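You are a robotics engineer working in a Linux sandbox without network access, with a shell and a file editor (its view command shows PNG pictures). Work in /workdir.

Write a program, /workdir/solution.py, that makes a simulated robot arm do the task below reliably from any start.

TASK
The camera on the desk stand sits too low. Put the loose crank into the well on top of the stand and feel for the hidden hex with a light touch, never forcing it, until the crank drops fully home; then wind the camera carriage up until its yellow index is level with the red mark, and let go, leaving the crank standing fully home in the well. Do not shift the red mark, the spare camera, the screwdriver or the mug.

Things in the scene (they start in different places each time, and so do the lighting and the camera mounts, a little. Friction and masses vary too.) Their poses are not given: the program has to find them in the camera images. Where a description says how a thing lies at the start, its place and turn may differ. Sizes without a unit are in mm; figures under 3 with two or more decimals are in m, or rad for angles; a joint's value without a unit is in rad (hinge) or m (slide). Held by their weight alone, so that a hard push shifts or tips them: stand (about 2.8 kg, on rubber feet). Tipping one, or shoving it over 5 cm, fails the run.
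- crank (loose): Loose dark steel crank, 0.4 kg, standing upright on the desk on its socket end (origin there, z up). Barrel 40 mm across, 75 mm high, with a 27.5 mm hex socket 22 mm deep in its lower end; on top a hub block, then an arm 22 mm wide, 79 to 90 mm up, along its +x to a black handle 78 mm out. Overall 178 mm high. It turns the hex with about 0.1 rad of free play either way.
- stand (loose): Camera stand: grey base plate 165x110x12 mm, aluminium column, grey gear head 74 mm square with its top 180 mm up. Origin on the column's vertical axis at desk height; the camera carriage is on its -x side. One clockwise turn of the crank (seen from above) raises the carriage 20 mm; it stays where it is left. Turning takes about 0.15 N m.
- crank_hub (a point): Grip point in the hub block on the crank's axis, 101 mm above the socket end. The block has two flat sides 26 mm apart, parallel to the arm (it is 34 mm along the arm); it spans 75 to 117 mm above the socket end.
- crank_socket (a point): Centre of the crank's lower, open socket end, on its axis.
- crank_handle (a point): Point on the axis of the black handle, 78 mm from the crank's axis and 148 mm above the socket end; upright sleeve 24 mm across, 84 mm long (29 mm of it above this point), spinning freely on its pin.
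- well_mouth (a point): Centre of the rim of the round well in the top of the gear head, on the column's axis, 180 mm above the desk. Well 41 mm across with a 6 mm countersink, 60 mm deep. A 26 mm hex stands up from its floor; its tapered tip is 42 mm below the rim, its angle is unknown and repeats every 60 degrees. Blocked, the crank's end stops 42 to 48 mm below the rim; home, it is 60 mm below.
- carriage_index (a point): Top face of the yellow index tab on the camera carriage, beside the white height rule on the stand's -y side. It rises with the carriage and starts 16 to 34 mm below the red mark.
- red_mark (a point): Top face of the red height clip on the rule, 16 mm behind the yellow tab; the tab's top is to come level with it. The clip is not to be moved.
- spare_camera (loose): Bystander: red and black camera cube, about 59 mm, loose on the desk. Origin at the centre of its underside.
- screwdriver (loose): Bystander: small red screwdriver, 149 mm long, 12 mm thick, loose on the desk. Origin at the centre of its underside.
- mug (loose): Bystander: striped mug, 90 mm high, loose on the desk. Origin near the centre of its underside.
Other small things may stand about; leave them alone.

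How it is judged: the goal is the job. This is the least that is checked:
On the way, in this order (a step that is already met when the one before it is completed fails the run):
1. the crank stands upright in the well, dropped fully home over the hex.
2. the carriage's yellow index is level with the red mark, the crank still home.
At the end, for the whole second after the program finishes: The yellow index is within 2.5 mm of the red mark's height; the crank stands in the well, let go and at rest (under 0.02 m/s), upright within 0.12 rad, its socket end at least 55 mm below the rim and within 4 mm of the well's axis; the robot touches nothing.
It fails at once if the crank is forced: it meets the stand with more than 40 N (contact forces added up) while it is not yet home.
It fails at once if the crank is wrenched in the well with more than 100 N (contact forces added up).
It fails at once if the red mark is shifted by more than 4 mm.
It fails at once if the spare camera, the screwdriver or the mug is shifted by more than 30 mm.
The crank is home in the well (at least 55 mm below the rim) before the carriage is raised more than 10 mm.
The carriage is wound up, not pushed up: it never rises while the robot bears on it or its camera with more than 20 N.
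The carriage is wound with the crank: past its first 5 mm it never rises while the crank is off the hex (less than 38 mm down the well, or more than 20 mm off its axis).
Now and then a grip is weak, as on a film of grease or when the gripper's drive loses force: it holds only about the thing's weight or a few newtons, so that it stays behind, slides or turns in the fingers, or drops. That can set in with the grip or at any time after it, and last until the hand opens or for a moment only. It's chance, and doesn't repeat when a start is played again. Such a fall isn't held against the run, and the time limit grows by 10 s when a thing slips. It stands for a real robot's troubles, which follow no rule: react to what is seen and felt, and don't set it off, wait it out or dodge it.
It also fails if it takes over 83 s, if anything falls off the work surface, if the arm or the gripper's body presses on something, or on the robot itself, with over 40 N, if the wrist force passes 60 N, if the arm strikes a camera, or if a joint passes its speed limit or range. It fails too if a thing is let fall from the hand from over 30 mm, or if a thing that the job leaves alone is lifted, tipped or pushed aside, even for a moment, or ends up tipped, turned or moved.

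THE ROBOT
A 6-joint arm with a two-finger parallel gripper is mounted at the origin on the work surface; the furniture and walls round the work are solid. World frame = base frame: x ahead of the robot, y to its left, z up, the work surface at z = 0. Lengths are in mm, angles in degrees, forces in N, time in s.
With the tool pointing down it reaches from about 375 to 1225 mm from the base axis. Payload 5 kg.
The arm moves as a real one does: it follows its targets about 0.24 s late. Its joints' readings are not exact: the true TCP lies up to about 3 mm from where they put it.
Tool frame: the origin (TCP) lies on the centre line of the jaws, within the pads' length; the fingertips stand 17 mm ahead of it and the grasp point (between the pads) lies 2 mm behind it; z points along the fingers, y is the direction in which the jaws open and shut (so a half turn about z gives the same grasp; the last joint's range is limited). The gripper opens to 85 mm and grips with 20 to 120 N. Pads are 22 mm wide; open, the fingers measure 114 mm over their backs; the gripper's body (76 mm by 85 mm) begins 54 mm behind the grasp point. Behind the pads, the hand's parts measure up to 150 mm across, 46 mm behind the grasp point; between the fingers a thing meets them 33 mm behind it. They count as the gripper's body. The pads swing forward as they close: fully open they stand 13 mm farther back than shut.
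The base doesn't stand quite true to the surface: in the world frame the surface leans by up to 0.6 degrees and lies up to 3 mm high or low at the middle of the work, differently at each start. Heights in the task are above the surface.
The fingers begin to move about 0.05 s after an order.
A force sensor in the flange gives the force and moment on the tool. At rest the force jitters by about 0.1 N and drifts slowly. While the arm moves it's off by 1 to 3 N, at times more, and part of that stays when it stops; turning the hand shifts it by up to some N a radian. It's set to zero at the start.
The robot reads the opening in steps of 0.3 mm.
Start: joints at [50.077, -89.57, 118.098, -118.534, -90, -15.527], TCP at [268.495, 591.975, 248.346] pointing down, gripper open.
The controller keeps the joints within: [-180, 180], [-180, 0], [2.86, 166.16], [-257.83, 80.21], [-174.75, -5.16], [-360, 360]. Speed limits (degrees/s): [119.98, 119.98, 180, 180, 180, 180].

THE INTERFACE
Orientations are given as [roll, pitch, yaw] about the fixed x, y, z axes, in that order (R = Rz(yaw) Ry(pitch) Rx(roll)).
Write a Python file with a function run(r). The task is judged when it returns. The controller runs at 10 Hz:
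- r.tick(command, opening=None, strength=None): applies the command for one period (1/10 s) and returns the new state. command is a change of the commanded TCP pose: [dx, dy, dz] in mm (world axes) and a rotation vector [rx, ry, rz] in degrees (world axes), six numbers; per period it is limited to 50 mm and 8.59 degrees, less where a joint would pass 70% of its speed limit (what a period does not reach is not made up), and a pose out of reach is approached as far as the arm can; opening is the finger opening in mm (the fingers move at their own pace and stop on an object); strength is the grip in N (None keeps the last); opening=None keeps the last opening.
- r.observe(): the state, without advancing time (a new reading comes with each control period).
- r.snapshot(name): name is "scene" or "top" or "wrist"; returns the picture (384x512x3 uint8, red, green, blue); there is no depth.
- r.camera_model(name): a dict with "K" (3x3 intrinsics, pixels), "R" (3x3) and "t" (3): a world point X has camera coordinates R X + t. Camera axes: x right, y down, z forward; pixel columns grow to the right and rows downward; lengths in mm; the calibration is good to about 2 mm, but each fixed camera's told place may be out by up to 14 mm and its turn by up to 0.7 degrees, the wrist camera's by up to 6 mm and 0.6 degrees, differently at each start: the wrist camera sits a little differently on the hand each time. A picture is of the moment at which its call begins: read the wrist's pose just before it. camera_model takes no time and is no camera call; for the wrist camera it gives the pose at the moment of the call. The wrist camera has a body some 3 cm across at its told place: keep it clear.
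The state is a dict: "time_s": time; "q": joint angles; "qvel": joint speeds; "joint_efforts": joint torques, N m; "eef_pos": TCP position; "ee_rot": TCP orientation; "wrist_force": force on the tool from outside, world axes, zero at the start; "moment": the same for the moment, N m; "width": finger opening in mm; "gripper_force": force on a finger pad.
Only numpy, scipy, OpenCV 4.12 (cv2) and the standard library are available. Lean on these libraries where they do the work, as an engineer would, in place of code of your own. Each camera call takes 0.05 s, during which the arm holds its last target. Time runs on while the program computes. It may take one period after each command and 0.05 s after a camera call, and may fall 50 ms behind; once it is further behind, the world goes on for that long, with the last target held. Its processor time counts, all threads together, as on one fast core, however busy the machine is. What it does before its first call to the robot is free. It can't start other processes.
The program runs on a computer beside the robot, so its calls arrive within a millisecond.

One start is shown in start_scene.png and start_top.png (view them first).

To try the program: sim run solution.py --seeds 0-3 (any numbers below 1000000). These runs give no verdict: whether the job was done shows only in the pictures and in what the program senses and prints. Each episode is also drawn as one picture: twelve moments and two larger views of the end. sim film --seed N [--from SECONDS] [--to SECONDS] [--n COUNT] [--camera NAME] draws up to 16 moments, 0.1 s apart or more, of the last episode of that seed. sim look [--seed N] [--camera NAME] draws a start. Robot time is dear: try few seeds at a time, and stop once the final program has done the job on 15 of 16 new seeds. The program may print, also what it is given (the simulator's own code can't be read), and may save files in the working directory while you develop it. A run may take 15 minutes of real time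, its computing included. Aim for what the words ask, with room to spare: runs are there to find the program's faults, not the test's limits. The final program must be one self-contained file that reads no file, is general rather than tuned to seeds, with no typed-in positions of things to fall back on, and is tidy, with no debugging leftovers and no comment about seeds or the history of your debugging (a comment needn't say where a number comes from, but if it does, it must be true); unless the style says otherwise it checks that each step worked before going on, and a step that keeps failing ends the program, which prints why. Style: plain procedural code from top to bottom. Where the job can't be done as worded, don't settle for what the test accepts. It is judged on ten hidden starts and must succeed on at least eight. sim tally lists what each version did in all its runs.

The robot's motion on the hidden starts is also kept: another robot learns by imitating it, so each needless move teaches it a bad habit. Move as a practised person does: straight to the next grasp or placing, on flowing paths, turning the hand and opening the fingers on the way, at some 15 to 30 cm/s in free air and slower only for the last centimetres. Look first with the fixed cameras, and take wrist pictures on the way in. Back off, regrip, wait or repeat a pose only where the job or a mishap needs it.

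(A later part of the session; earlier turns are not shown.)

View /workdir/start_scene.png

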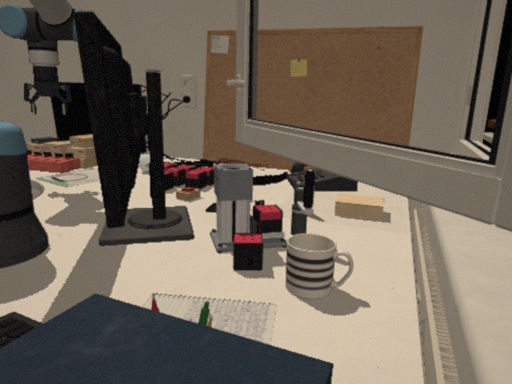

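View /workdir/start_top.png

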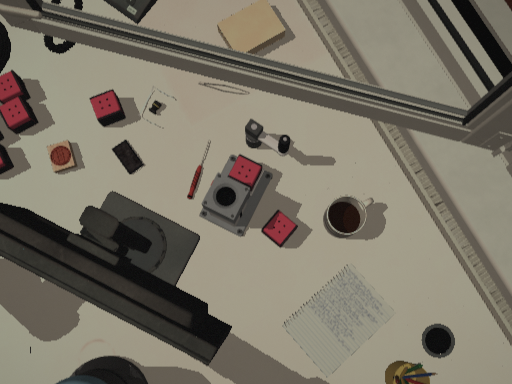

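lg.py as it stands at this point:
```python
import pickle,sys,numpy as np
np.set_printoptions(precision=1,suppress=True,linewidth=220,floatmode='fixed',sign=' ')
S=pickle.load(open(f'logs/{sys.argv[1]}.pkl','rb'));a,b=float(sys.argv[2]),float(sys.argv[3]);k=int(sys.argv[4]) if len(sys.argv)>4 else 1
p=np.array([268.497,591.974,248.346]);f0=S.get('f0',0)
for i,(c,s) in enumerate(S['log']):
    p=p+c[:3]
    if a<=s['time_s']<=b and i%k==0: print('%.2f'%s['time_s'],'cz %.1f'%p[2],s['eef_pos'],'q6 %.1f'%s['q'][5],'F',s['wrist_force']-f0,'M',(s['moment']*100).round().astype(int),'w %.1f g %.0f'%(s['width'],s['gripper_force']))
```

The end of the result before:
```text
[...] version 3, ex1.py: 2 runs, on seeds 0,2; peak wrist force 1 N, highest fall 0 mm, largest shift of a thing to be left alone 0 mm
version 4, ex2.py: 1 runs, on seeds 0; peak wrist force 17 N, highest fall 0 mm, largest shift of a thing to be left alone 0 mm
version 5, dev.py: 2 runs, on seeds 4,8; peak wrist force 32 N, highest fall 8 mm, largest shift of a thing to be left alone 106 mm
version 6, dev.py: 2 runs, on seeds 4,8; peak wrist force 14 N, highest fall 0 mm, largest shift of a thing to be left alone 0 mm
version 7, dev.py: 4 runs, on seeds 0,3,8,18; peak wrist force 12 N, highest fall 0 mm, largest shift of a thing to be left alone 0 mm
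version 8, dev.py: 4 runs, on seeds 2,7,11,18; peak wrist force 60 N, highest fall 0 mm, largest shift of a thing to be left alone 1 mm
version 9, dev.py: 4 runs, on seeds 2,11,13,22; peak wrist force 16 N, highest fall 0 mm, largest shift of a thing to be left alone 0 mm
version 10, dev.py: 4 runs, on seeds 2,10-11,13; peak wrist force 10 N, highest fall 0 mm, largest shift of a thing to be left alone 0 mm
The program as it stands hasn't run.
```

```bash
cd /workdir && cat -n solution.py | sed -n 900,1100p; grep -n "seed 2" -A40 out.txt | head -80
```

```bash
cd /workdir && python lg.py 2 5 14; python lg.py 11 6 12
```

```text
   900	        steer(r, arm, hand_for(crank, grip))
   901	    return crank
   902	
   903	
   904	def let_go(r, arm, world, crank):
   905	    """Open the hand; returns the pose in which the crank is seen to stand in the well."""
   906	    lag = 60 if fingers_moved(arm) else 0
   907	    open_hand(r, arm)
   908	    crank = crank_in_well(r, arm, world, crank, lag)
   909	    if crank is None:
   910	        give_up("the crank is not to be seen in the well")
   911	    print("let go %.1f" % arm["state"]["time_s"], crank - world["stand"] * [1, 1, 1, 0])  # DEV
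   912	    return crank
   913	
   914	
   915	def take_hub(r, arm, world, crank, turn):
   916	    """Take the crank in the well with an upright hand that has travel for this turn; returns the grip."""
   917	    def shortfall(grip):
   918	        low, high = wrist_range(world["stand"], grip)
   919	        return crank[3] > high, max(low + turn - crank[3], 0), abs(crank[3] + grip[3] - arm["pose"][3])
   920	
   921	    grip = min((GRIPS[0] + [0, 0, 0, 180 * half_turns, 0, 0] for half_turns in range(-8, 9)), key=shortfall)
   922	    goal, hand = hand_for(crank, grip), arm["pose"]
   923	    if abs(goal[3] - hand[3]) > 15:
   924	        straightened = np.array([*goal[:3], hand[3], 0, 0])
   925	        travel(r, arm, [raised(hand, 65), raised(straightened, 75), raised(goal, 75), goal], 16)
   926	    else:
   927	        travel(r, arm, [goal], 15)
   928	    steer(r, arm, goal)
   929	    arm["tare"] = raw_load(arm)
   930	    close_hand(r, arm)
   931	    return grip
   932	
   933	
   934	def seat(r, arm, world, grip, crank, turn):
   935	    """Get the crank home over the hex, taking it afresh if it slips; returns the grip and the crank's pose."""
   936	    for _ in range(3):
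   937	        if is_home(world, crank):
   938	            return grip, crank
   939	        crank = feel_for_hex(r, arm, world, grip, crank)
   940	        seen = fit_grip(arm, world, grey(r.snapshot("wrist")), grip, FIRM, in_well=True)
   941	        if seen is not None and is_home(world, crank_for(hand_now(arm), seen)) and not fingers_moved(arm):
   942	            return grip, crank
   943	        print("NOT HOME")  # DEV
   944	        if world["stand"][2] + RIM - crank[2] < 8:
   945	            break
   946	        crank = let_go(r, arm, world, crank)
   947	        grip = take_hub(r, arm, world, crank, turn + 70)
   948	    give_up("the crank does not drop home")
   949	
   950	
   951	def wind(r, arm, grip, crank, yaw):
   952	    """Turn the crank to this yaw, giving way to sideways force, unless it turns in the fingers; returns its pose."""
   953	    grip, crank, pace = grip.copy(), crank.copy(), 0.0
   954	    while abs(yaw - crank[3]) > 0.01 and not fingers_moved(arm):
   955	        force, torque = socket_load(arm, grip)
   956	        print("  wind %.2f %.0f" % (arm["state"]["time_s"], crank[3]), force, round(torque, 2), crank[:2], grip[:2], arm["state"]["width"])  # DEV
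   957	        if np.linalg.norm(force) > 25 or abs(torque) > 1:
   958	            steer(r, arm, hand_now(arm), opening=GRIP_OPENING)
   959	            give_up("the crank binds while it is wound")
   960	        # An off-centre hand pushes one way in the world, an off-centre grip one way in the crank's frame.
   961	        step, left = yield_to(force), yaw - crank[3]
   962	        grip[:3] += 0.3 * turn_z(-crank[3]) @ step[:3]
   963	        pace = min(pace + 1.5, TURN, abs(left), np.sqrt(3 * abs(left)))
   964	        crank += 0.6 * step + [0, 0, np.clip(0.02 * (force[2] - 5), 0, 0.2), np.sign(left) * pace]
   965	        steer(r, arm, hand_for(crank, grip))
   966	    for _ in range(5):
   967	        if abs(hand_now(arm)[3] - arm["pose"][3]) > 1.5:
   968	            steer(r, arm, arm["pose"])
   969	    return crank
   970	
   971	
   972	def wind_to_mark(r, arm, world, grip, crank, turn):
   973	    """Wind the seated crank clockwise by this turn, in as many strokes as it takes, and let go of it."""
   974	    stand, goal = world["stand"], crank[3] - turn
   975	    for _ in range(6):
   976	        if is_upright(grip):
   977	            (wrist_low, wrist_high), (sash_low, sash_high) = wrist_range(stand, grip), sash_range(stand, crank[3])
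   978	            crank = wind(r, arm, grip, crank, max(goal, wrist_low, sash_low))
   979	            if goal + LEVEL < crank[3] < sash_low + 1 and not fingers_moved(arm):
   980	                # The sash is in the handle's way: lift off the hex, go back by whole flats, and seat again.
   981	                flats = min(np.ceil((crank[3] - goal) / 60), (min(sash_high, wrist_high) - crank[3] - FREE_PLAY) // 60)
   982	                lifted = crank + [0, 0, WELL_DEPTH - HEX_TIP + 8, 0]
   983	                back = lifted + [0, 0, 0, 60 * flats + FREE_PLAY / 2]
   984	                travel(r, arm, [hand_for(lifted, grip)], 5)
   985	                back = wind(r, arm, grip, lifted, back[3])
   986	                grip, seated = seat(r, arm, world, grip, back, crank[3] - goal)
   987	                crank, goal = seated, goal + 60 * np.round((seated[3] - crank[3] - FREE_PLAY / 2) / 60)
   988	                continue
   989	        crank = let_go(r, arm, world, crank)
   990	        if not is_home(world, crank):
   991	            give_up("the crank is no longer home")
   992	        if abs(crank[3] - goal) < LEVEL:
   993	            return
   994	        grip = take_hub(r, arm, world, crank, crank[3] - goal)
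   995	    give_up("the winding was interrupted too often")
   996	
   997	
   998	def do_job(r):
   999	    state = r.observe()
  1000	    pose = np.array([*state["eef_pos"], state["ee_rot"][2], 0, 0])
  1001	    arm = {"state": state, "pose": pose, "trail": [pose] * len(SMOOTHING), "eyes": {}, "idle": [],
  1002	           "camera": seen_from(camera_of(r, "wrist"), hand_axes(pose), pose[:3])}
  1003	    top = picture(r, "top")
  1004	    world = {"stand": find_stand(*top), "crank": find_crank(*top), "mount": np.zeros(6), "sightings": []}
  1005	    if world["crank"] is None:
  1006	        give_up("there is no upright crank in the top picture")
  1007	    r.world, r.arm = world, arm  # DEV
  1008	
  1009	    rule_pictures = fly_in(r, arm, world)
  1010	    grip = reach_for_crank(r, arm, world)
  1011	    print(world["mount"], world["stand"], world["crank"], [int(views_of(world, n)) for n in EDGES], grip)  # DEV
  1012	    steer(r, arm, arm["pose"], opening=0, strength=GRIP_FORCE)
  1013	    rise = needed_rise(world, rule_pictures)
  1014	    turn = rise * DEGREES_PER_MM + FREE_PLAY
  1015	    calibrate_sensor(arm)
  1016	    for retries in range(4):
  1017	        close_hand(r, arm)
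  1018	        carried = carry(r, arm, world, grip, rise)
  1019	        if carried is not None:
  1020	            grip, crank = carried, crank_for(arm["pose"], carried)
  1021	            break
  1022	        print("LOST %.1f" % arm["state"]["time_s"])  # DEV
  1023	        crank = find_again(r, arm, world, grip)
  1024	        if crank is not None:
  1025	            grip = take_hub(r, arm, world, crank, turn + 70)
  1026	            break
  1027	        if retries == 3:
  1028	            give_up("the crank keeps slipping from the hand")
  1029	        grip = reach_for_crank(r, arm, world)
  1030	
  1031	    start_height = carriage_height(r, world["stand"])
  1032	    grip, crank = seat(r, arm, world, grip, crank, turn)
  1033	    wind_to_mark(r, arm, world, grip, crank, turn)
  1034	    travel(r, arm, [raised(arm["pose"], 60)], 15)
  1035	    risen = carriage_height(r, world["stand"]) - start_height
  1036	    print(f"The carriage had {rise:.1f} mm to go; the scene camera saw it rise {risen:.1f} mm.")
  1037	    if abs(risen - rise) > 3:
  1038	        give_up("the scene camera does not confirm the rise")
  1039	
  1040	
  1041	def run(r):
  1042	    try:
  1043	        do_job(r)
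  1044	    except RuntimeError as failure:
  1045	        print("Stopped:", failure)
1:seed 2: ran (14.9 s)
2-  peaks (forces smoothed over 0.04 s; joint_speed as a share of its limit): {'wrist_N': 6.85, 'joint_speed': 0.51}
3-  printed:
4-    KEY 250627
5-    crank score [ 450.  -340.8    0.    10. ] 0.9221602021324549
6-    grip [ -0.27   0.   105.84 180.     0.    -4.  ] 16 [ 449.74 -340.85  105.84  190.      0.     -4.  ]
7-    grip [ -0.27   0.   105.84 180.     0.    -4.  ] 16 [ 449.74 -340.85  105.84  190.      0.     -4.  ]
8-    grip [ -1.07   0.   107.68 180.     0.    -8.  ] 20 [ 436.65 -342.04  107.68  190.      0.     -8.  ]
9-    [-1.54 -5.52 -1.37  0.15 -0.06  0.23] [ 581.79 -274.68    0.22  123.46] [ 437.69 -342.88   -0.4     9.24] [3, 6, 1] [ -1.71   0.   107.95 180.     0.    -8.  ]
10-    24.9 25.4 25.4 25.7 25.5 room 11 entry 109 -38 9
11-    fit 8.00 [ -2.01  -0.34 108.37 180.52   0.08  -8.4 ] 1.0 0.97 25.3 45
12-    fit 8.25 [ -1.86  -0.11 109.13 180.83   0.05  -8.46] 1.0 0.97 25.5 20
13-    fit 8.50 [ -1.63  -0.06 108.3  179.58   0.01  -7.96] 0.19 0.51 25.3 19
14-    SLIP
15-    fit 8.50 [ -3.4   -0.66 125.36 181.02   0.05  -8.17] 1.0 0.95 25.3 19
16-    LOST 8.5
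17-    crank score [ 556.8 -320.     0.   258. ] 0.7846254648135147
18-    grip [  -9.6     0.    115.04 -180.      0.    -24.  ] -12 [ 558.8  -310.61  115.04   78.      0.    -24.  ]
19-    Stopped: the wrist camera missed the well or the crank
20-seed 13: ran (38.3 s)
21-  peaks (forces smoothed over 0.04 s; joint_speed as a share of its limit): {'wrist_N': 7.17, 'joint_speed': 0.54}
22-  printed:
23-    KEY 243201
24-    crank score [ 328.  -312.8    0.   306. ] 0.9177462618777499
25-    grip [ -13.07    0.    116.88 -180.      0.    -28.  ] 9 [ 320.32 -302.23  116.88  126.      0.    -28.  ]
26-    grip [ -13.07    0.    116.88 -180.      0.    -28.  ] 9 [ 320.32 -302.23  116.88  126.      0.    -28.  ]
27-    grip [ -13.07    0.    116.88 -180.      0.    -28.  ] 5 [ 308.79 -307.86  116.88  126.      0.    -28.  ]
28-    [-3.27 -2.41  2.98  0.15  0.09  0.17] [ 486.58 -249.79   -0.22  129.34] [ 315.39 -318.71    1.    305.86] [3, 6, 1] [ -13.24    0.    116.66 -180.      0.    -28.  ]
29-    28.6 28.5 28.5 29.2 29.4 room 34 entry 306 379 306
30-    fit 7.80 [ -13.03   -0.13  116.48 -180.18    0.    -28.14] 1.0 1.0 24.8 46
31-    fit 8.05 [ -13.     -0.08  116.32 -180.11    0.    -27.81] 1.0 0.86 24.8 45
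32-    fit 8.30 [ -12.99   -0.07  116.22 -180.1     0.    -27.76] 1.0 1.0 24.8 45
33-    fit 8.55 [ -12.97   -0.08  116.24 -180.12    0.    -27.76] 1.0 1.0 24.8 45
34-    fit 8.80 [ -13.     -0.09  116.26 -180.13    0.    -27.76] 1.0 1.0 24.8 45
35-    fit 9.05 [ -13.02   -0.09  116.26 -180.13    0.    -27.79] 1.0 1.0 24.8 45
36-    fit 9.40 [ -13.02   -0.1   116.25 -180.14    0.    -27.75] 1.0 1.0 24.8 45
37-    fit 9.65 [ -13.01   -0.1   116.28 -180.15    0.    -27.76] 1.0 1.0 24.8 45
38-    fit 10.00 [ -13.14   -0.13  116.61 -180.19   -0.    -28.31] 1.0 1.0 24.8 45
39-    fit 10.25 [ -13.13   -0.12  116.58 -180.17   -0.    -28.28] 1.0 1.0 24.8 45
40-    fit 10.50 [ -13.14   -0.11  116.59 -180.16   -0.    -28.27] 1.0 0.95 24.8 45
41-    fit 10.75 [ -13.14   -0.13  116.65 -180.19    0.    -28.34] 1.0 1.0 24.8 45
--
438:seed 2 drawn, picture: /workdir/pics/film_47_2.png
439-seed 10 drawn, picture: /workdir/pics/film_47_10.png
440-seed 11 drawn, picture: /workdir/pics/film_47_11.png
441-seed 13 drawn, picture: /workdir/pics/film_47_13.png
442-4 run
```

```text
5.05 cz 241.2 [ 580.1 -246.0  238.0] q6 -194.3 F [-1.7  2.7 -0.9] M [ 1  1  3] w 85.4 g 0
5.20 cz 239.6 [ 561.6 -263.4  240.2] q6 -205.0 F [-0.7  2.2 -1.8] M [-3 -4  3] w 85.4 g 0
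5.35 cz 237.7 [ 542.8 -277.8  240.2] q6 -212.9 F [-1.7  3.5 -0.6] M [-2 -8  5] w 85.4 g 0
5.50 cz 236.1 [ 523.4 -291.1  238.9] q6 -219.4 F [-3.0  2.8 -0.4] M [-3 -9  3] w 85.4 g 0
5.65 cz 234.8 [ 503.3 -303.9  237.2] q6 -225.4 F [-1.7  3.4 -0.8] M [ -2 -12   2] w 85.4 g 0
5.80 cz 232.7 [ 483.8 -315.9  235.8] q6 -230.7 F [-1.4  2.6 -0.4] M [ -2 -15   4] w 85.1 g 0
5.90 cz 228.4 [ 471.5 -323.2  234.6] q6 -233.8 F [-1.8  2.0  0.5] M [ -3 -19   4] w 84.9 g 0
6.05 cz 220.6 [ 454.4 -333.1  231.0] q6 -237.9 F [-3.9  3.1  1.7] M [ -3 -18   4] w 84.9 g 0
6.15 cz 209.2 [ 446.8 -337.6  227.2] q6 -239.7 F [-2.1  4.0  0.2] M [ -2 -20   2] w 84.9 g 0
6.25 cz 195.4 [ 441.6 -340.7  220.3] q6 -240.9 F [-2.2  1.5  0.7] M [ -1 -21   3] w 84.9 g 0
6.40 cz 180.4 [ 437.7 -342.9  205.8] q6 -241.8 F [-2.7  2.4  0.2] M [  2 -26   3] w 84.9 g 0
6.50 cz 165.4 [ 436.8 -343.6  195.5] q6 -242.0 F [-2.3  1.9  0.8] M [  1 -28   4] w 84.9 g 0
6.60 cz 150.4 [ 436.4 -343.9  183.0] q6 -242.1 F [-3.0  1.3 -0.1] M [  2 -29   4] w 84.9 g 0
6.75 cz 136.2 [ 436.1 -343.9  163.3] q6 -242.1 F [-0.5  3.4 -0.0] M [  3 -29   2] w 79.5 g 0
6.85 cz 124.0 [ 436.2 -344.0  151.9] q6 -242.1 F [-1.1  3.1  0.8] M [  1 -28   3] w 65.8 g 0
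6.95 cz 115.2 [ 436.2 -344.0  140.0] q6 -242.1 F [-1.7  3.0  0.7] M [  2 -31   4] w 52.6 g 0
7.05 cz 110.1 [ 436.1 -343.9  128.8] q6 -242.1 F [-2.1  3.3 -0.3] M [  2 -31   3] w 52.1 g 0
7.15 cz 108.0 [ 436.1 -343.7  120.0] q6 -242.1 F [-0.7  2.9  0.6] M [  2 -30   3] w 52.1 g 0
7.25 cz 107.6 [ 436.0 -343.6  114.0] q6 -242.1 F [-2.9  2.4  0.2] M [  1 -30   4] w 52.1 g 0
7.35 cz 107.6 [ 436.0 -343.6  110.5] q6 -242.1 F [-2.7  3.9 -0.5] M [  1 -30   3] w 52.1 g 0
7.45 cz 107.6 [ 436.0 -343.6  108.8] q6 -242.1 F [-1.9  2.9 -0.3] M [  1 -30   4] w 52.1 g 0
7.60 cz 107.6 [ 436.1 -343.6  107.9] q6 -242.1 F [-2.3  2.7  0.1] M [  1 -30   3] w 46.2 g 0
7.70 cz 107.6 [ 436.1 -343.6  107.7] q6 -242.1 F [-2.3  2.8 -0.4] M [  2 -30   4] w 31.2 g 0
7.80 cz 107.6 [ 436.2 -343.7  107.8] q6 -242.1 F [-2.6  2.9  3.4] M [ -2 -10   3] w 25.3 g 45
7.90 cz 107.6 [ 436.2 -343.8  107.8] q6 -242.1 F [-2.8  3.3  3.3] M [12 -7  1] w 25.3 g 45
8.00 cz 109.1 [ 436.2 -343.7  107.8] q6 -242.1 F [-2.1  3.0  2.6] M [ 17 -19   4] w 25.3 g 45
8.15 cz 113.6 [ 436.0 -343.5  108.3] q6 -242.1 F [-1.8  2.3 -1.8] M [ -8 -46   5] w 25.5 g 21
8.25 cz 122.6 [ 436.0 -343.5  110.0] q6 -242.1 F [-2.3  2.8 -2.3] M [-14 -41   4] w 25.5 g 20
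8.40 cz 136.1 [ 436.0 -343.5  116.9] q6 -242.1 F [-1.4  2.7 -2.2] M [ -7 -35   4] w 25.5 g 16
8.50 cz 152.6 [ 436.0 -343.5  123.9] q6 -242.1 F [-1.7  1.2 -3.2] M [ -6 -37   4] w 25.3 g 19
8.65 cz 166.8 [ 436.2 -343.7  140.3] q6 -242.1 F [-1.4  2.2  0.0] M [  1 -30   2] w 26.8 g 0
8.75 cz 175.1 [ 436.2 -343.7  151.2] q6 -242.1 F [-0.7  2.5 -1.7] M [  2 -29   2] w 41.8 g 0
8.85 cz 175.8 [ 436.2 -343.7  161.8] q6 -242.1 F [-2.8  2.8  1.1] M [  2 -28   4] w 51.9 g 0
8.95 cz 171.3 [ 436.2 -343.7  169.1] q6 -242.1 F [-2.7  3.1 -0.4] M [  0 -28   3] w 52.1 g 0
9.05 cz 166.1 [ 436.2 -343.7  171.6] q6 -242.1 F [-2.3  2.4  0.4] M [  1 -28   4] w 52.1 g 0
9.15 cz 162.3 [ 436.1 -343.6  170.1] q6 -242.1 F [-1.7  1.4 -0.5] M [  2 -29   3] w 52.1 g 0
9.25 cz 161.6 [ 436.0 -343.5  167.0] q6 -242.1 F [-1.4  3.1 -0.8] M [  0 -29   2] w 52.1 g 0
9.35 cz 161.6 [ 436.0 -343.5  164.3] q6 -242.1 F [-1.4  3.3  0.8] M [  3 -30   3] w 52.1 g 0
9.45 cz 161.6 [ 436.0 -343.4  162.8] q6 -242.0 F [-2.2  2.4  0.4] M [  3 -30   4] w 52.1 g 0
9.55 cz 163.1 [ 436.0 -343.4  162.1] q6 -242.0 F [-2.5  2.3  0.3] M [  3 -30   3] w 57.8 g 0
9.65 cz 167.6 [ 436.0 -343.4  162.2] q6 -242.0 F [-2.1  2.0  0.6] M [  3 -30   4] w 72.0 g 0
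9.75 cz 176.6 [ 435.9 -343.4  164.0] q6 -242.0 F [-1.9  2.4 -0.1] M [  3 -30   3] w 84.4 g 0
9.85 cz 190.1 [ 435.9 -343.4  168.5] q6 -242.0 F [-1.8  2.7 -1.5] M [  1 -30   2] w 84.9 g 0
9.95 cz 206.2 [ 436.0 -343.4  176.7] q6 -242.0 F [-2.0  2.4 -0.9] M [  1 -31   3] w 84.9 g 0
10.05 cz 222.1 [ 436.1 -343.6  188.4] q6 -242.0 F [-1.6  3.0  0.4] M [  1 -30   2] w 84.9 g 0
10.15 cz 234.6 [ 436.2 -343.7  202.4] q6 -242.0 F [-3.0  2.5 -0.9] M [  1 -30   4] w 84.9 g 0
10.25 cz 242.6 [ 436.3 -343.8  216.4] q6 -242.0 F [-2.3  1.0  0.2] M [  1 -29   4] w 84.9 g 0
10.35 cz 246.4 [ 436.3 -343.8  228.5] q6 -242.0 F [-2.2  2.4 -0.3] M [  0 -29   4] w 84.9 g 0
10.45 cz 247.6 [ 436.2 -343.7  237.2] q6 -242.0 F [-2.2  3.0  0.0] M [  0 -29   3] w 84.9 g 0
10.55 cz 247.6 [ 436.2 -343.7  242.6] q6 -242.0 F [-1.8  2.8 -0.1] M [  2 -29   2] w 84.9 g 0
10.65 cz 247.6 [ 436.1 -343.6  245.4] q6 -242.0 F [-1.1  3.3 -0.4] M [  1 -28   1] w 84.9 g 0
10.80 cz 247.5 [ 436.1 -343.5  247.0] q6 -242.0 F [-1.8  2.6  0.1] M [  2 -29   3] w 84.9 g 0
10.90 cz 247.4 [ 436.3 -343.4  247.3] q6 -241.8 F [-1.7  2.2  0.1] M [  1 -27   2] w 84.9 g 0
11.00 cz 247.1 [ 437.2 -343.1  247.4] q6 -240.7 F [-2.2  2.2 -0.4] M [  0 -27   4] w 84.9 g 0
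11.10 cz 246.7 [ 439.5 -342.5  247.3] q6 -238.3 F [-3.6  2.9  0.2] M [  2 -26   4] w 84.9 g 0
11.20 cz 246.2 [ 443.6 -341.4  247.0] q6 -234.1 F [-2.1  3.4  0.8] M [ -1 -29   4] w 84.9 g 0
11.30 cz 245.6 [ 449.5 -339.9  246.7] q6 -228.2 F [-2.5  2.7  0.5] M [ -4 -32   3] w 84.9 g 0
11.40 cz 245.1 [ 456.9 -338.0  246.3] q6 -220.9 F [-1.7  2.0  0.9] M [ -9 -37   4] w 84.9 g 0
11.50 cz 244.5 [ 465.1 -335.8  245.8] q6 -213.0 F [-1.8  2.9 -0.5] M [-15 -40   2] w 84.9 g 0
11.60 cz 244.0 [ 473.8 -333.5  245.2] q6 -204.8 F [-1.4  2.1 -0.2] M [-22 -42   3] w 84.9 g 0
11.70 cz 243.4 [ 482.6 -331.1  244.6] q6 -196.8 F [-0.7  2.7 -0.1] M [-29 -44   3] w 84.9 g 0
11.85 cz 242.9 [ 495.0 -327.8  243.7] q6 -185.8 F [ 0.7  0.1  0.9] M [-42 -41   1] w 84.9 g 0
12.00 cz 242.4 [ 505.1 -325.0  243.1] q6 -177.0 F [ 0.2  0.2  0.5] M [-50 -34   0] w 84.9 g 0
12.15 cz 241.8 [ 514.4 -322.4  242.5] q6 -169.3 F [ 0.9  2.4 -0.6] M [-59 -29   1] w 84.9 g 0
12.30 cz 241.3 [ 523.5 -319.9  242.0] q6 -161.9 F [ 0.6  0.7  0.3] M [-66 -23   2] w 84.9 g 0
12.45 cz 240.0 [ 532.3 -317.6  241.4] q6 -154.8 F [ 0.4  0.8  0.6] M [-73 -14   1] w 84.9 g 0
12.60 cz 237.1 [ 540.6 -315.4  240.4] q6 -148.2 F [-0.6 -0.6 -0.6] M [-76  -5  -1] w 84.9 g 0
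12.75 cz 232.3 [ 547.7 -313.5  238.5] q6 -142.5 F [ 0.9  0.6  0.4] M [-79   4   0] w 84.9 g 0
12.90 cz 226.3 [ 553.0 -312.1  235.0] q6 -138.2 F [-0.3  0.2 -0.2] M [-80  10   0] w 84.9 g 0
13.05 cz 220.9 [ 556.3 -311.3  230.1] q6 -135.5 F [ 0.8  0.3  0.3] M [-82  15   0] w 84.9 g 0
13.20 cz 217.1 [ 557.9 -310.8  224.7] q6 -134.2 F [-0.1 -0.4 -0.7] M [-82  17  -1] w 84.9 g 0
13.35 cz 215.5 [ 558.5 -310.7  220.2] q6 -133.7 F [ 0.4 -0.6 -1.1] M [-83  19  -1] w 84.9 g 0
13.45 cz 215.0 [ 558.7 -310.6  218.0] q6 -133.5 F [-0.8 -0.6 -0.0] M [-83  17  -1] w 84.9 g 0
13.60 cz 215.0 [ 558.8 -310.6  216.0] q6 -133.5 F [-0.1 -0.5 -0.2] M [-83  18   0] w 84.9 g 0
6.10 cz 148.7 [ 368.7 -259.0  176.3] q6 -169.7 F [ 1.3 -2.9 -0.4] M [-85 -26   1] w 79.5 g 0
6.20 cz 135.4 [ 368.7 -259.0  164.8] q6 -169.6 F [ 1.9 -1.8 -0.7] M [-86 -25   0] w 65.8 g 0
6.30 cz 124.9 [ 368.9 -259.0  152.3] q6 -169.5 F [ 2.5 -2.6 -2.1] M [-86 -24  -1] w 52.6 g 0
6.40 cz 118.2 [ 369.0 -258.9  140.2] q6 -169.4 F [ 2.5 -2.2 -1.4] M [-88 -24  -1] w 52.1 g 0
6.50 cz 114.9 [ 369.1 -258.9  130.0] q6 -169.3 F [ 0.8 -1.3 -2.2] M [-90 -25  -1] w 52.1 g 0
6.60 cz 113.9 [ 369.3 -258.9  122.7] q6 -169.3 F [ 2.0 -1.1 -1.2] M [-88 -25  -2] w 52.1 g 0
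6.70 cz 113.9 [ 369.4 -258.9  118.1] q6 -169.3 F [ 2.4 -1.9 -3.1] M [-89 -26  -1] w 52.1 g 0
6.80 cz 113.9 [ 369.4 -258.9  115.7] q6 -169.3 F [ 2.1 -2.0 -2.2] M [-87 -26   0] w 52.1 g 0
6.95 cz 113.9 [ 369.5 -259.0  114.4] q6 -169.3 F [ 2.8 -1.2 -1.7] M [-87 -25  -1] w 46.2 g 0
7.05 cz 113.9 [ 369.5 -259.0  114.1] q6 -169.3 F [ 2.2 -0.9 -1.1] M [-88 -25  -1] w 31.2 g 0
7.15 cz 113.9 [ 369.6 -259.2  114.2] q6 -169.3 F [ 1.1 -0.6  5.5] M [  8  24  10] w 24.8 g 47
7.25 cz 113.9 [ 369.6 -259.2  114.2] q6 -169.3 F [ 0.7 -0.3  7.0] M [ 29  35  11] w 24.8 g 47
7.35 cz 115.4 [ 369.6 -259.2  114.2] q6 -169.3 F [ 0.9 -0.7  5.3] M [ 12  25   9] w 24.8 g 47
7.50 cz 119.9 [ 369.4 -258.9  114.6] q6 -169.3 F [ 2.1 -1.8 -5.9] M [-129  -37    0] w 24.8 g 46
7.60 cz 128.9 [ 369.4 -258.8  116.3] q6 -169.3 F [ 2.4 -2.7 -6.8] M [-136  -39   -1] w 24.8 g 46
7.75 cz 142.4 [ 369.4 -258.8  123.1] q6 -169.3 F [ 2.5 -2.8 -6.0] M [-136  -40   -1] w 24.8 g 46
7.85 cz 158.9 [ 369.3 -258.8  130.2] q6 -169.3 F [ 2.5 -1.7 -6.6] M [-137  -40   -2] w 24.8 g 46
8.00 cz 176.9 [ 369.4 -259.1  146.5] q6 -169.3 F [ 2.1 -1.5 -5.3] M [-134  -41   -1] w 24.8 g 46
8.10 cz 194.9 [ 369.4 -259.0  158.5] q6 -169.3 F [ 2.1 -2.0 -6.3] M [-134  -39   -1] w 24.8 g 46
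8.25 cz 212.2 [ 369.5 -259.3  179.8] q6 -169.3 F [ 2.0 -2.6 -5.9] M [-132  -40   -1] w 24.8 g 46
8.35 cz 229.2 [ 369.4 -259.2  193.1] q6 -169.3 F [ 2.2 -2.9 -7.3] M [-133  -38   -1] w 24.8 g 46
8.50 cz 246.4 [ 369.6 -259.3  214.4] q6 -169.4 F [ 3.0 -2.9 -7.1] M [-133  -38    0] w 24.8 g 46
8.60 cz 265.1 [ 369.9 -259.1  227.5] q6 -169.5 F [ 2.0 -3.4 -7.0] M [-134  -37    1] w 24.8 g 46
8.75 cz 284.5 [ 371.5 -259.1  249.6] q6 -170.0 F [ 1.3 -2.0 -5.9] M [-133  -40    1] w 24.8 g 46
8.85 cz 302.3 [ 373.0 -258.8  263.7] q6 -170.6 F [ 2.3 -2.4 -4.7] M [-133  -39    1] w 24.8 g 46
9.00 cz 315.7 [ 377.3 -258.4  286.5] q6 -171.6 F [ 3.4 -2.1 -5.2] M [-128  -42    1] w 24.8 g 46
9.10 cz 322.9 [ 381.4 -257.8  299.0] q6 -172.2 F [ 1.6 -3.8 -6.7] M [-126  -39    4] w 24.8 g 46
9.25 cz 325.0 [ 392.2 -256.3  313.9] q6 -172.8 F [ 1.4 -3.2 -5.7] M [-122  -47    3] w 24.8 g 46
9.35 cz 324.3 [ 401.8 -255.0  319.4] q6 -173.0 F [ 1.7 -0.8 -6.2] M [-122  -42    5] w 24.8 g 46
9.45 cz 322.3 [ 415.6 -253.2  322.3] q6 -173.0 F [ 2.9 -1.2 -5.0] M [-122  -54    2] w 24.8 g 46
9.60 cz 319.4 [ 438.5 -250.0  322.8] q6 -172.8 F [ 3.0 -0.6 -5.5] M [-118  -73   -3] w 24.8 g 46
9.70 cz 315.3 [ 451.2 -248.1  321.6] q6 -172.7 F [ 3.7 -2.3 -6.2] M [-116  -75   -3] w 24.8 g 46
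9.85 cz 310.7 [ 466.6 -245.7  317.9] q6 -172.6 F [ 3.3 -2.0 -4.0] M [-113  -83   -4] w 24.8 g 46
9.95 cz 306.8 [ 472.8 -244.7  315.0] q6 -172.6 F [ 2.5 -1.6 -4.7] M [-113  -82   -4] w 24.8 g 46
10.10 cz 304.3 [ 477.9 -243.9  309.9] q6 -172.5 F [ 4.5  0.1 -5.2] M [-115  -79   -4] w 24.8 g 46
10.20 cz 303.3 [ 479.3 -243.6  307.3] q6 -172.5 F [ 4.3 -2.2 -5.4] M [-114  -76   -2] w 24.8 g 46
10.35 cz 303.1 [ 480.1 -243.5  304.5] q6 -172.5 F [ 4.2 -0.7 -6.0] M [-117  -76   -2] w 24.8 g 46
10.50 cz 301.2 [ 480.3 -243.5  303.3] q6 -172.5 F [ 4.0 -0.5 -5.9] M [-114  -74   -3] w 24.8 g 46
10.60 cz 299.2 [ 480.4 -243.6  302.5] q6 -172.5 F [ 4.0 -1.5 -5.8] M [-115  -75   -2] w 24.8 g 46
10.70 cz 297.2 [ 480.5 -243.6  301.0] q6 -172.5 F [ 4.0 -1.6 -5.2] M [-115  -74    0] w 24.8 g 46
10.80 cz 295.2 [ 480.5 -243.7  299.3] q6 -172.5 F [ 3.7 -1.5 -5.8] M [-115  -75   -1] w 24.8 g 46
10.90 cz 293.2 [ 480.5 -243.7  297.4] q6 -172.5 F [ 3.3 -1.2 -6.0] M [-115  -75   -1] w 24.8 g 46
11.00 cz 291.2 [ 480.5 -243.7  295.5] q6 -172.5 F [ 3.7 -1.2 -5.2] M [-114  -74   -1] w 24.8 g 46
11.10 cz 289.8 [ 480.5 -243.7  293.5] q6 -172.5 F [ 3.3 -1.2 -6.1] M [-115  -75   -1] w 24.8 g 46
11.20 cz 288.4 [ 480.5 -243.7  291.7] q6 -172.5 F [ 3.6 -1.5 -5.9] M [-116  -75    0] w 24.8 g 46
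11.30 cz 287.0 [ 480.5 -243.7  290.1] q6 -172.5 F [ 4.3 -1.4 -5.7] M [-116  -74   -1] w 24.8 g 46
11.40 cz 285.6 [ 480.5 -243.7  288.6] q6 -172.5 F [ 3.5 -1.6 -6.3] M [-115  -75   -1] w 24.8 g 46
11.50 cz 283.8 [ 480.5 -243.7  287.2] q6 -172.5 F [ 3.9 -1.6 -5.8] M [-115  -75   -1] w 24.8 g 46
11.60 cz 281.2 [ 480.5 -243.7  285.6] q6 -172.5 F [ 3.6 -1.3 -6.1] M [-116  -76   -1] w 24.8 g 46
11.70 cz 277.2 [ 480.6 -243.7  283.7] q6 -172.5 F [ 3.9 -1.5 -5.6] M [-115  -75    0] w 24.8 g 46
11.80 cz 273.2 [ 480.6 -243.7  281.1] q6 -172.5 F [ 4.1 -1.5 -4.7] M [-115  -75   -1] w 24.8 g 46
11.90 cz 269.2 [ 480.6 -243.7  277.7] q6 -172.5 F [ 3.6 -1.1 -5.4] M [-116  -75   -1] w 24.8 g 46
12.00 cz 265.2 [ 480.6 -243.7  274.0] q6 -172.5 F [ 3.8 -0.6 -4.9] M [-115  -75   -1] w 24.8 g 46
```

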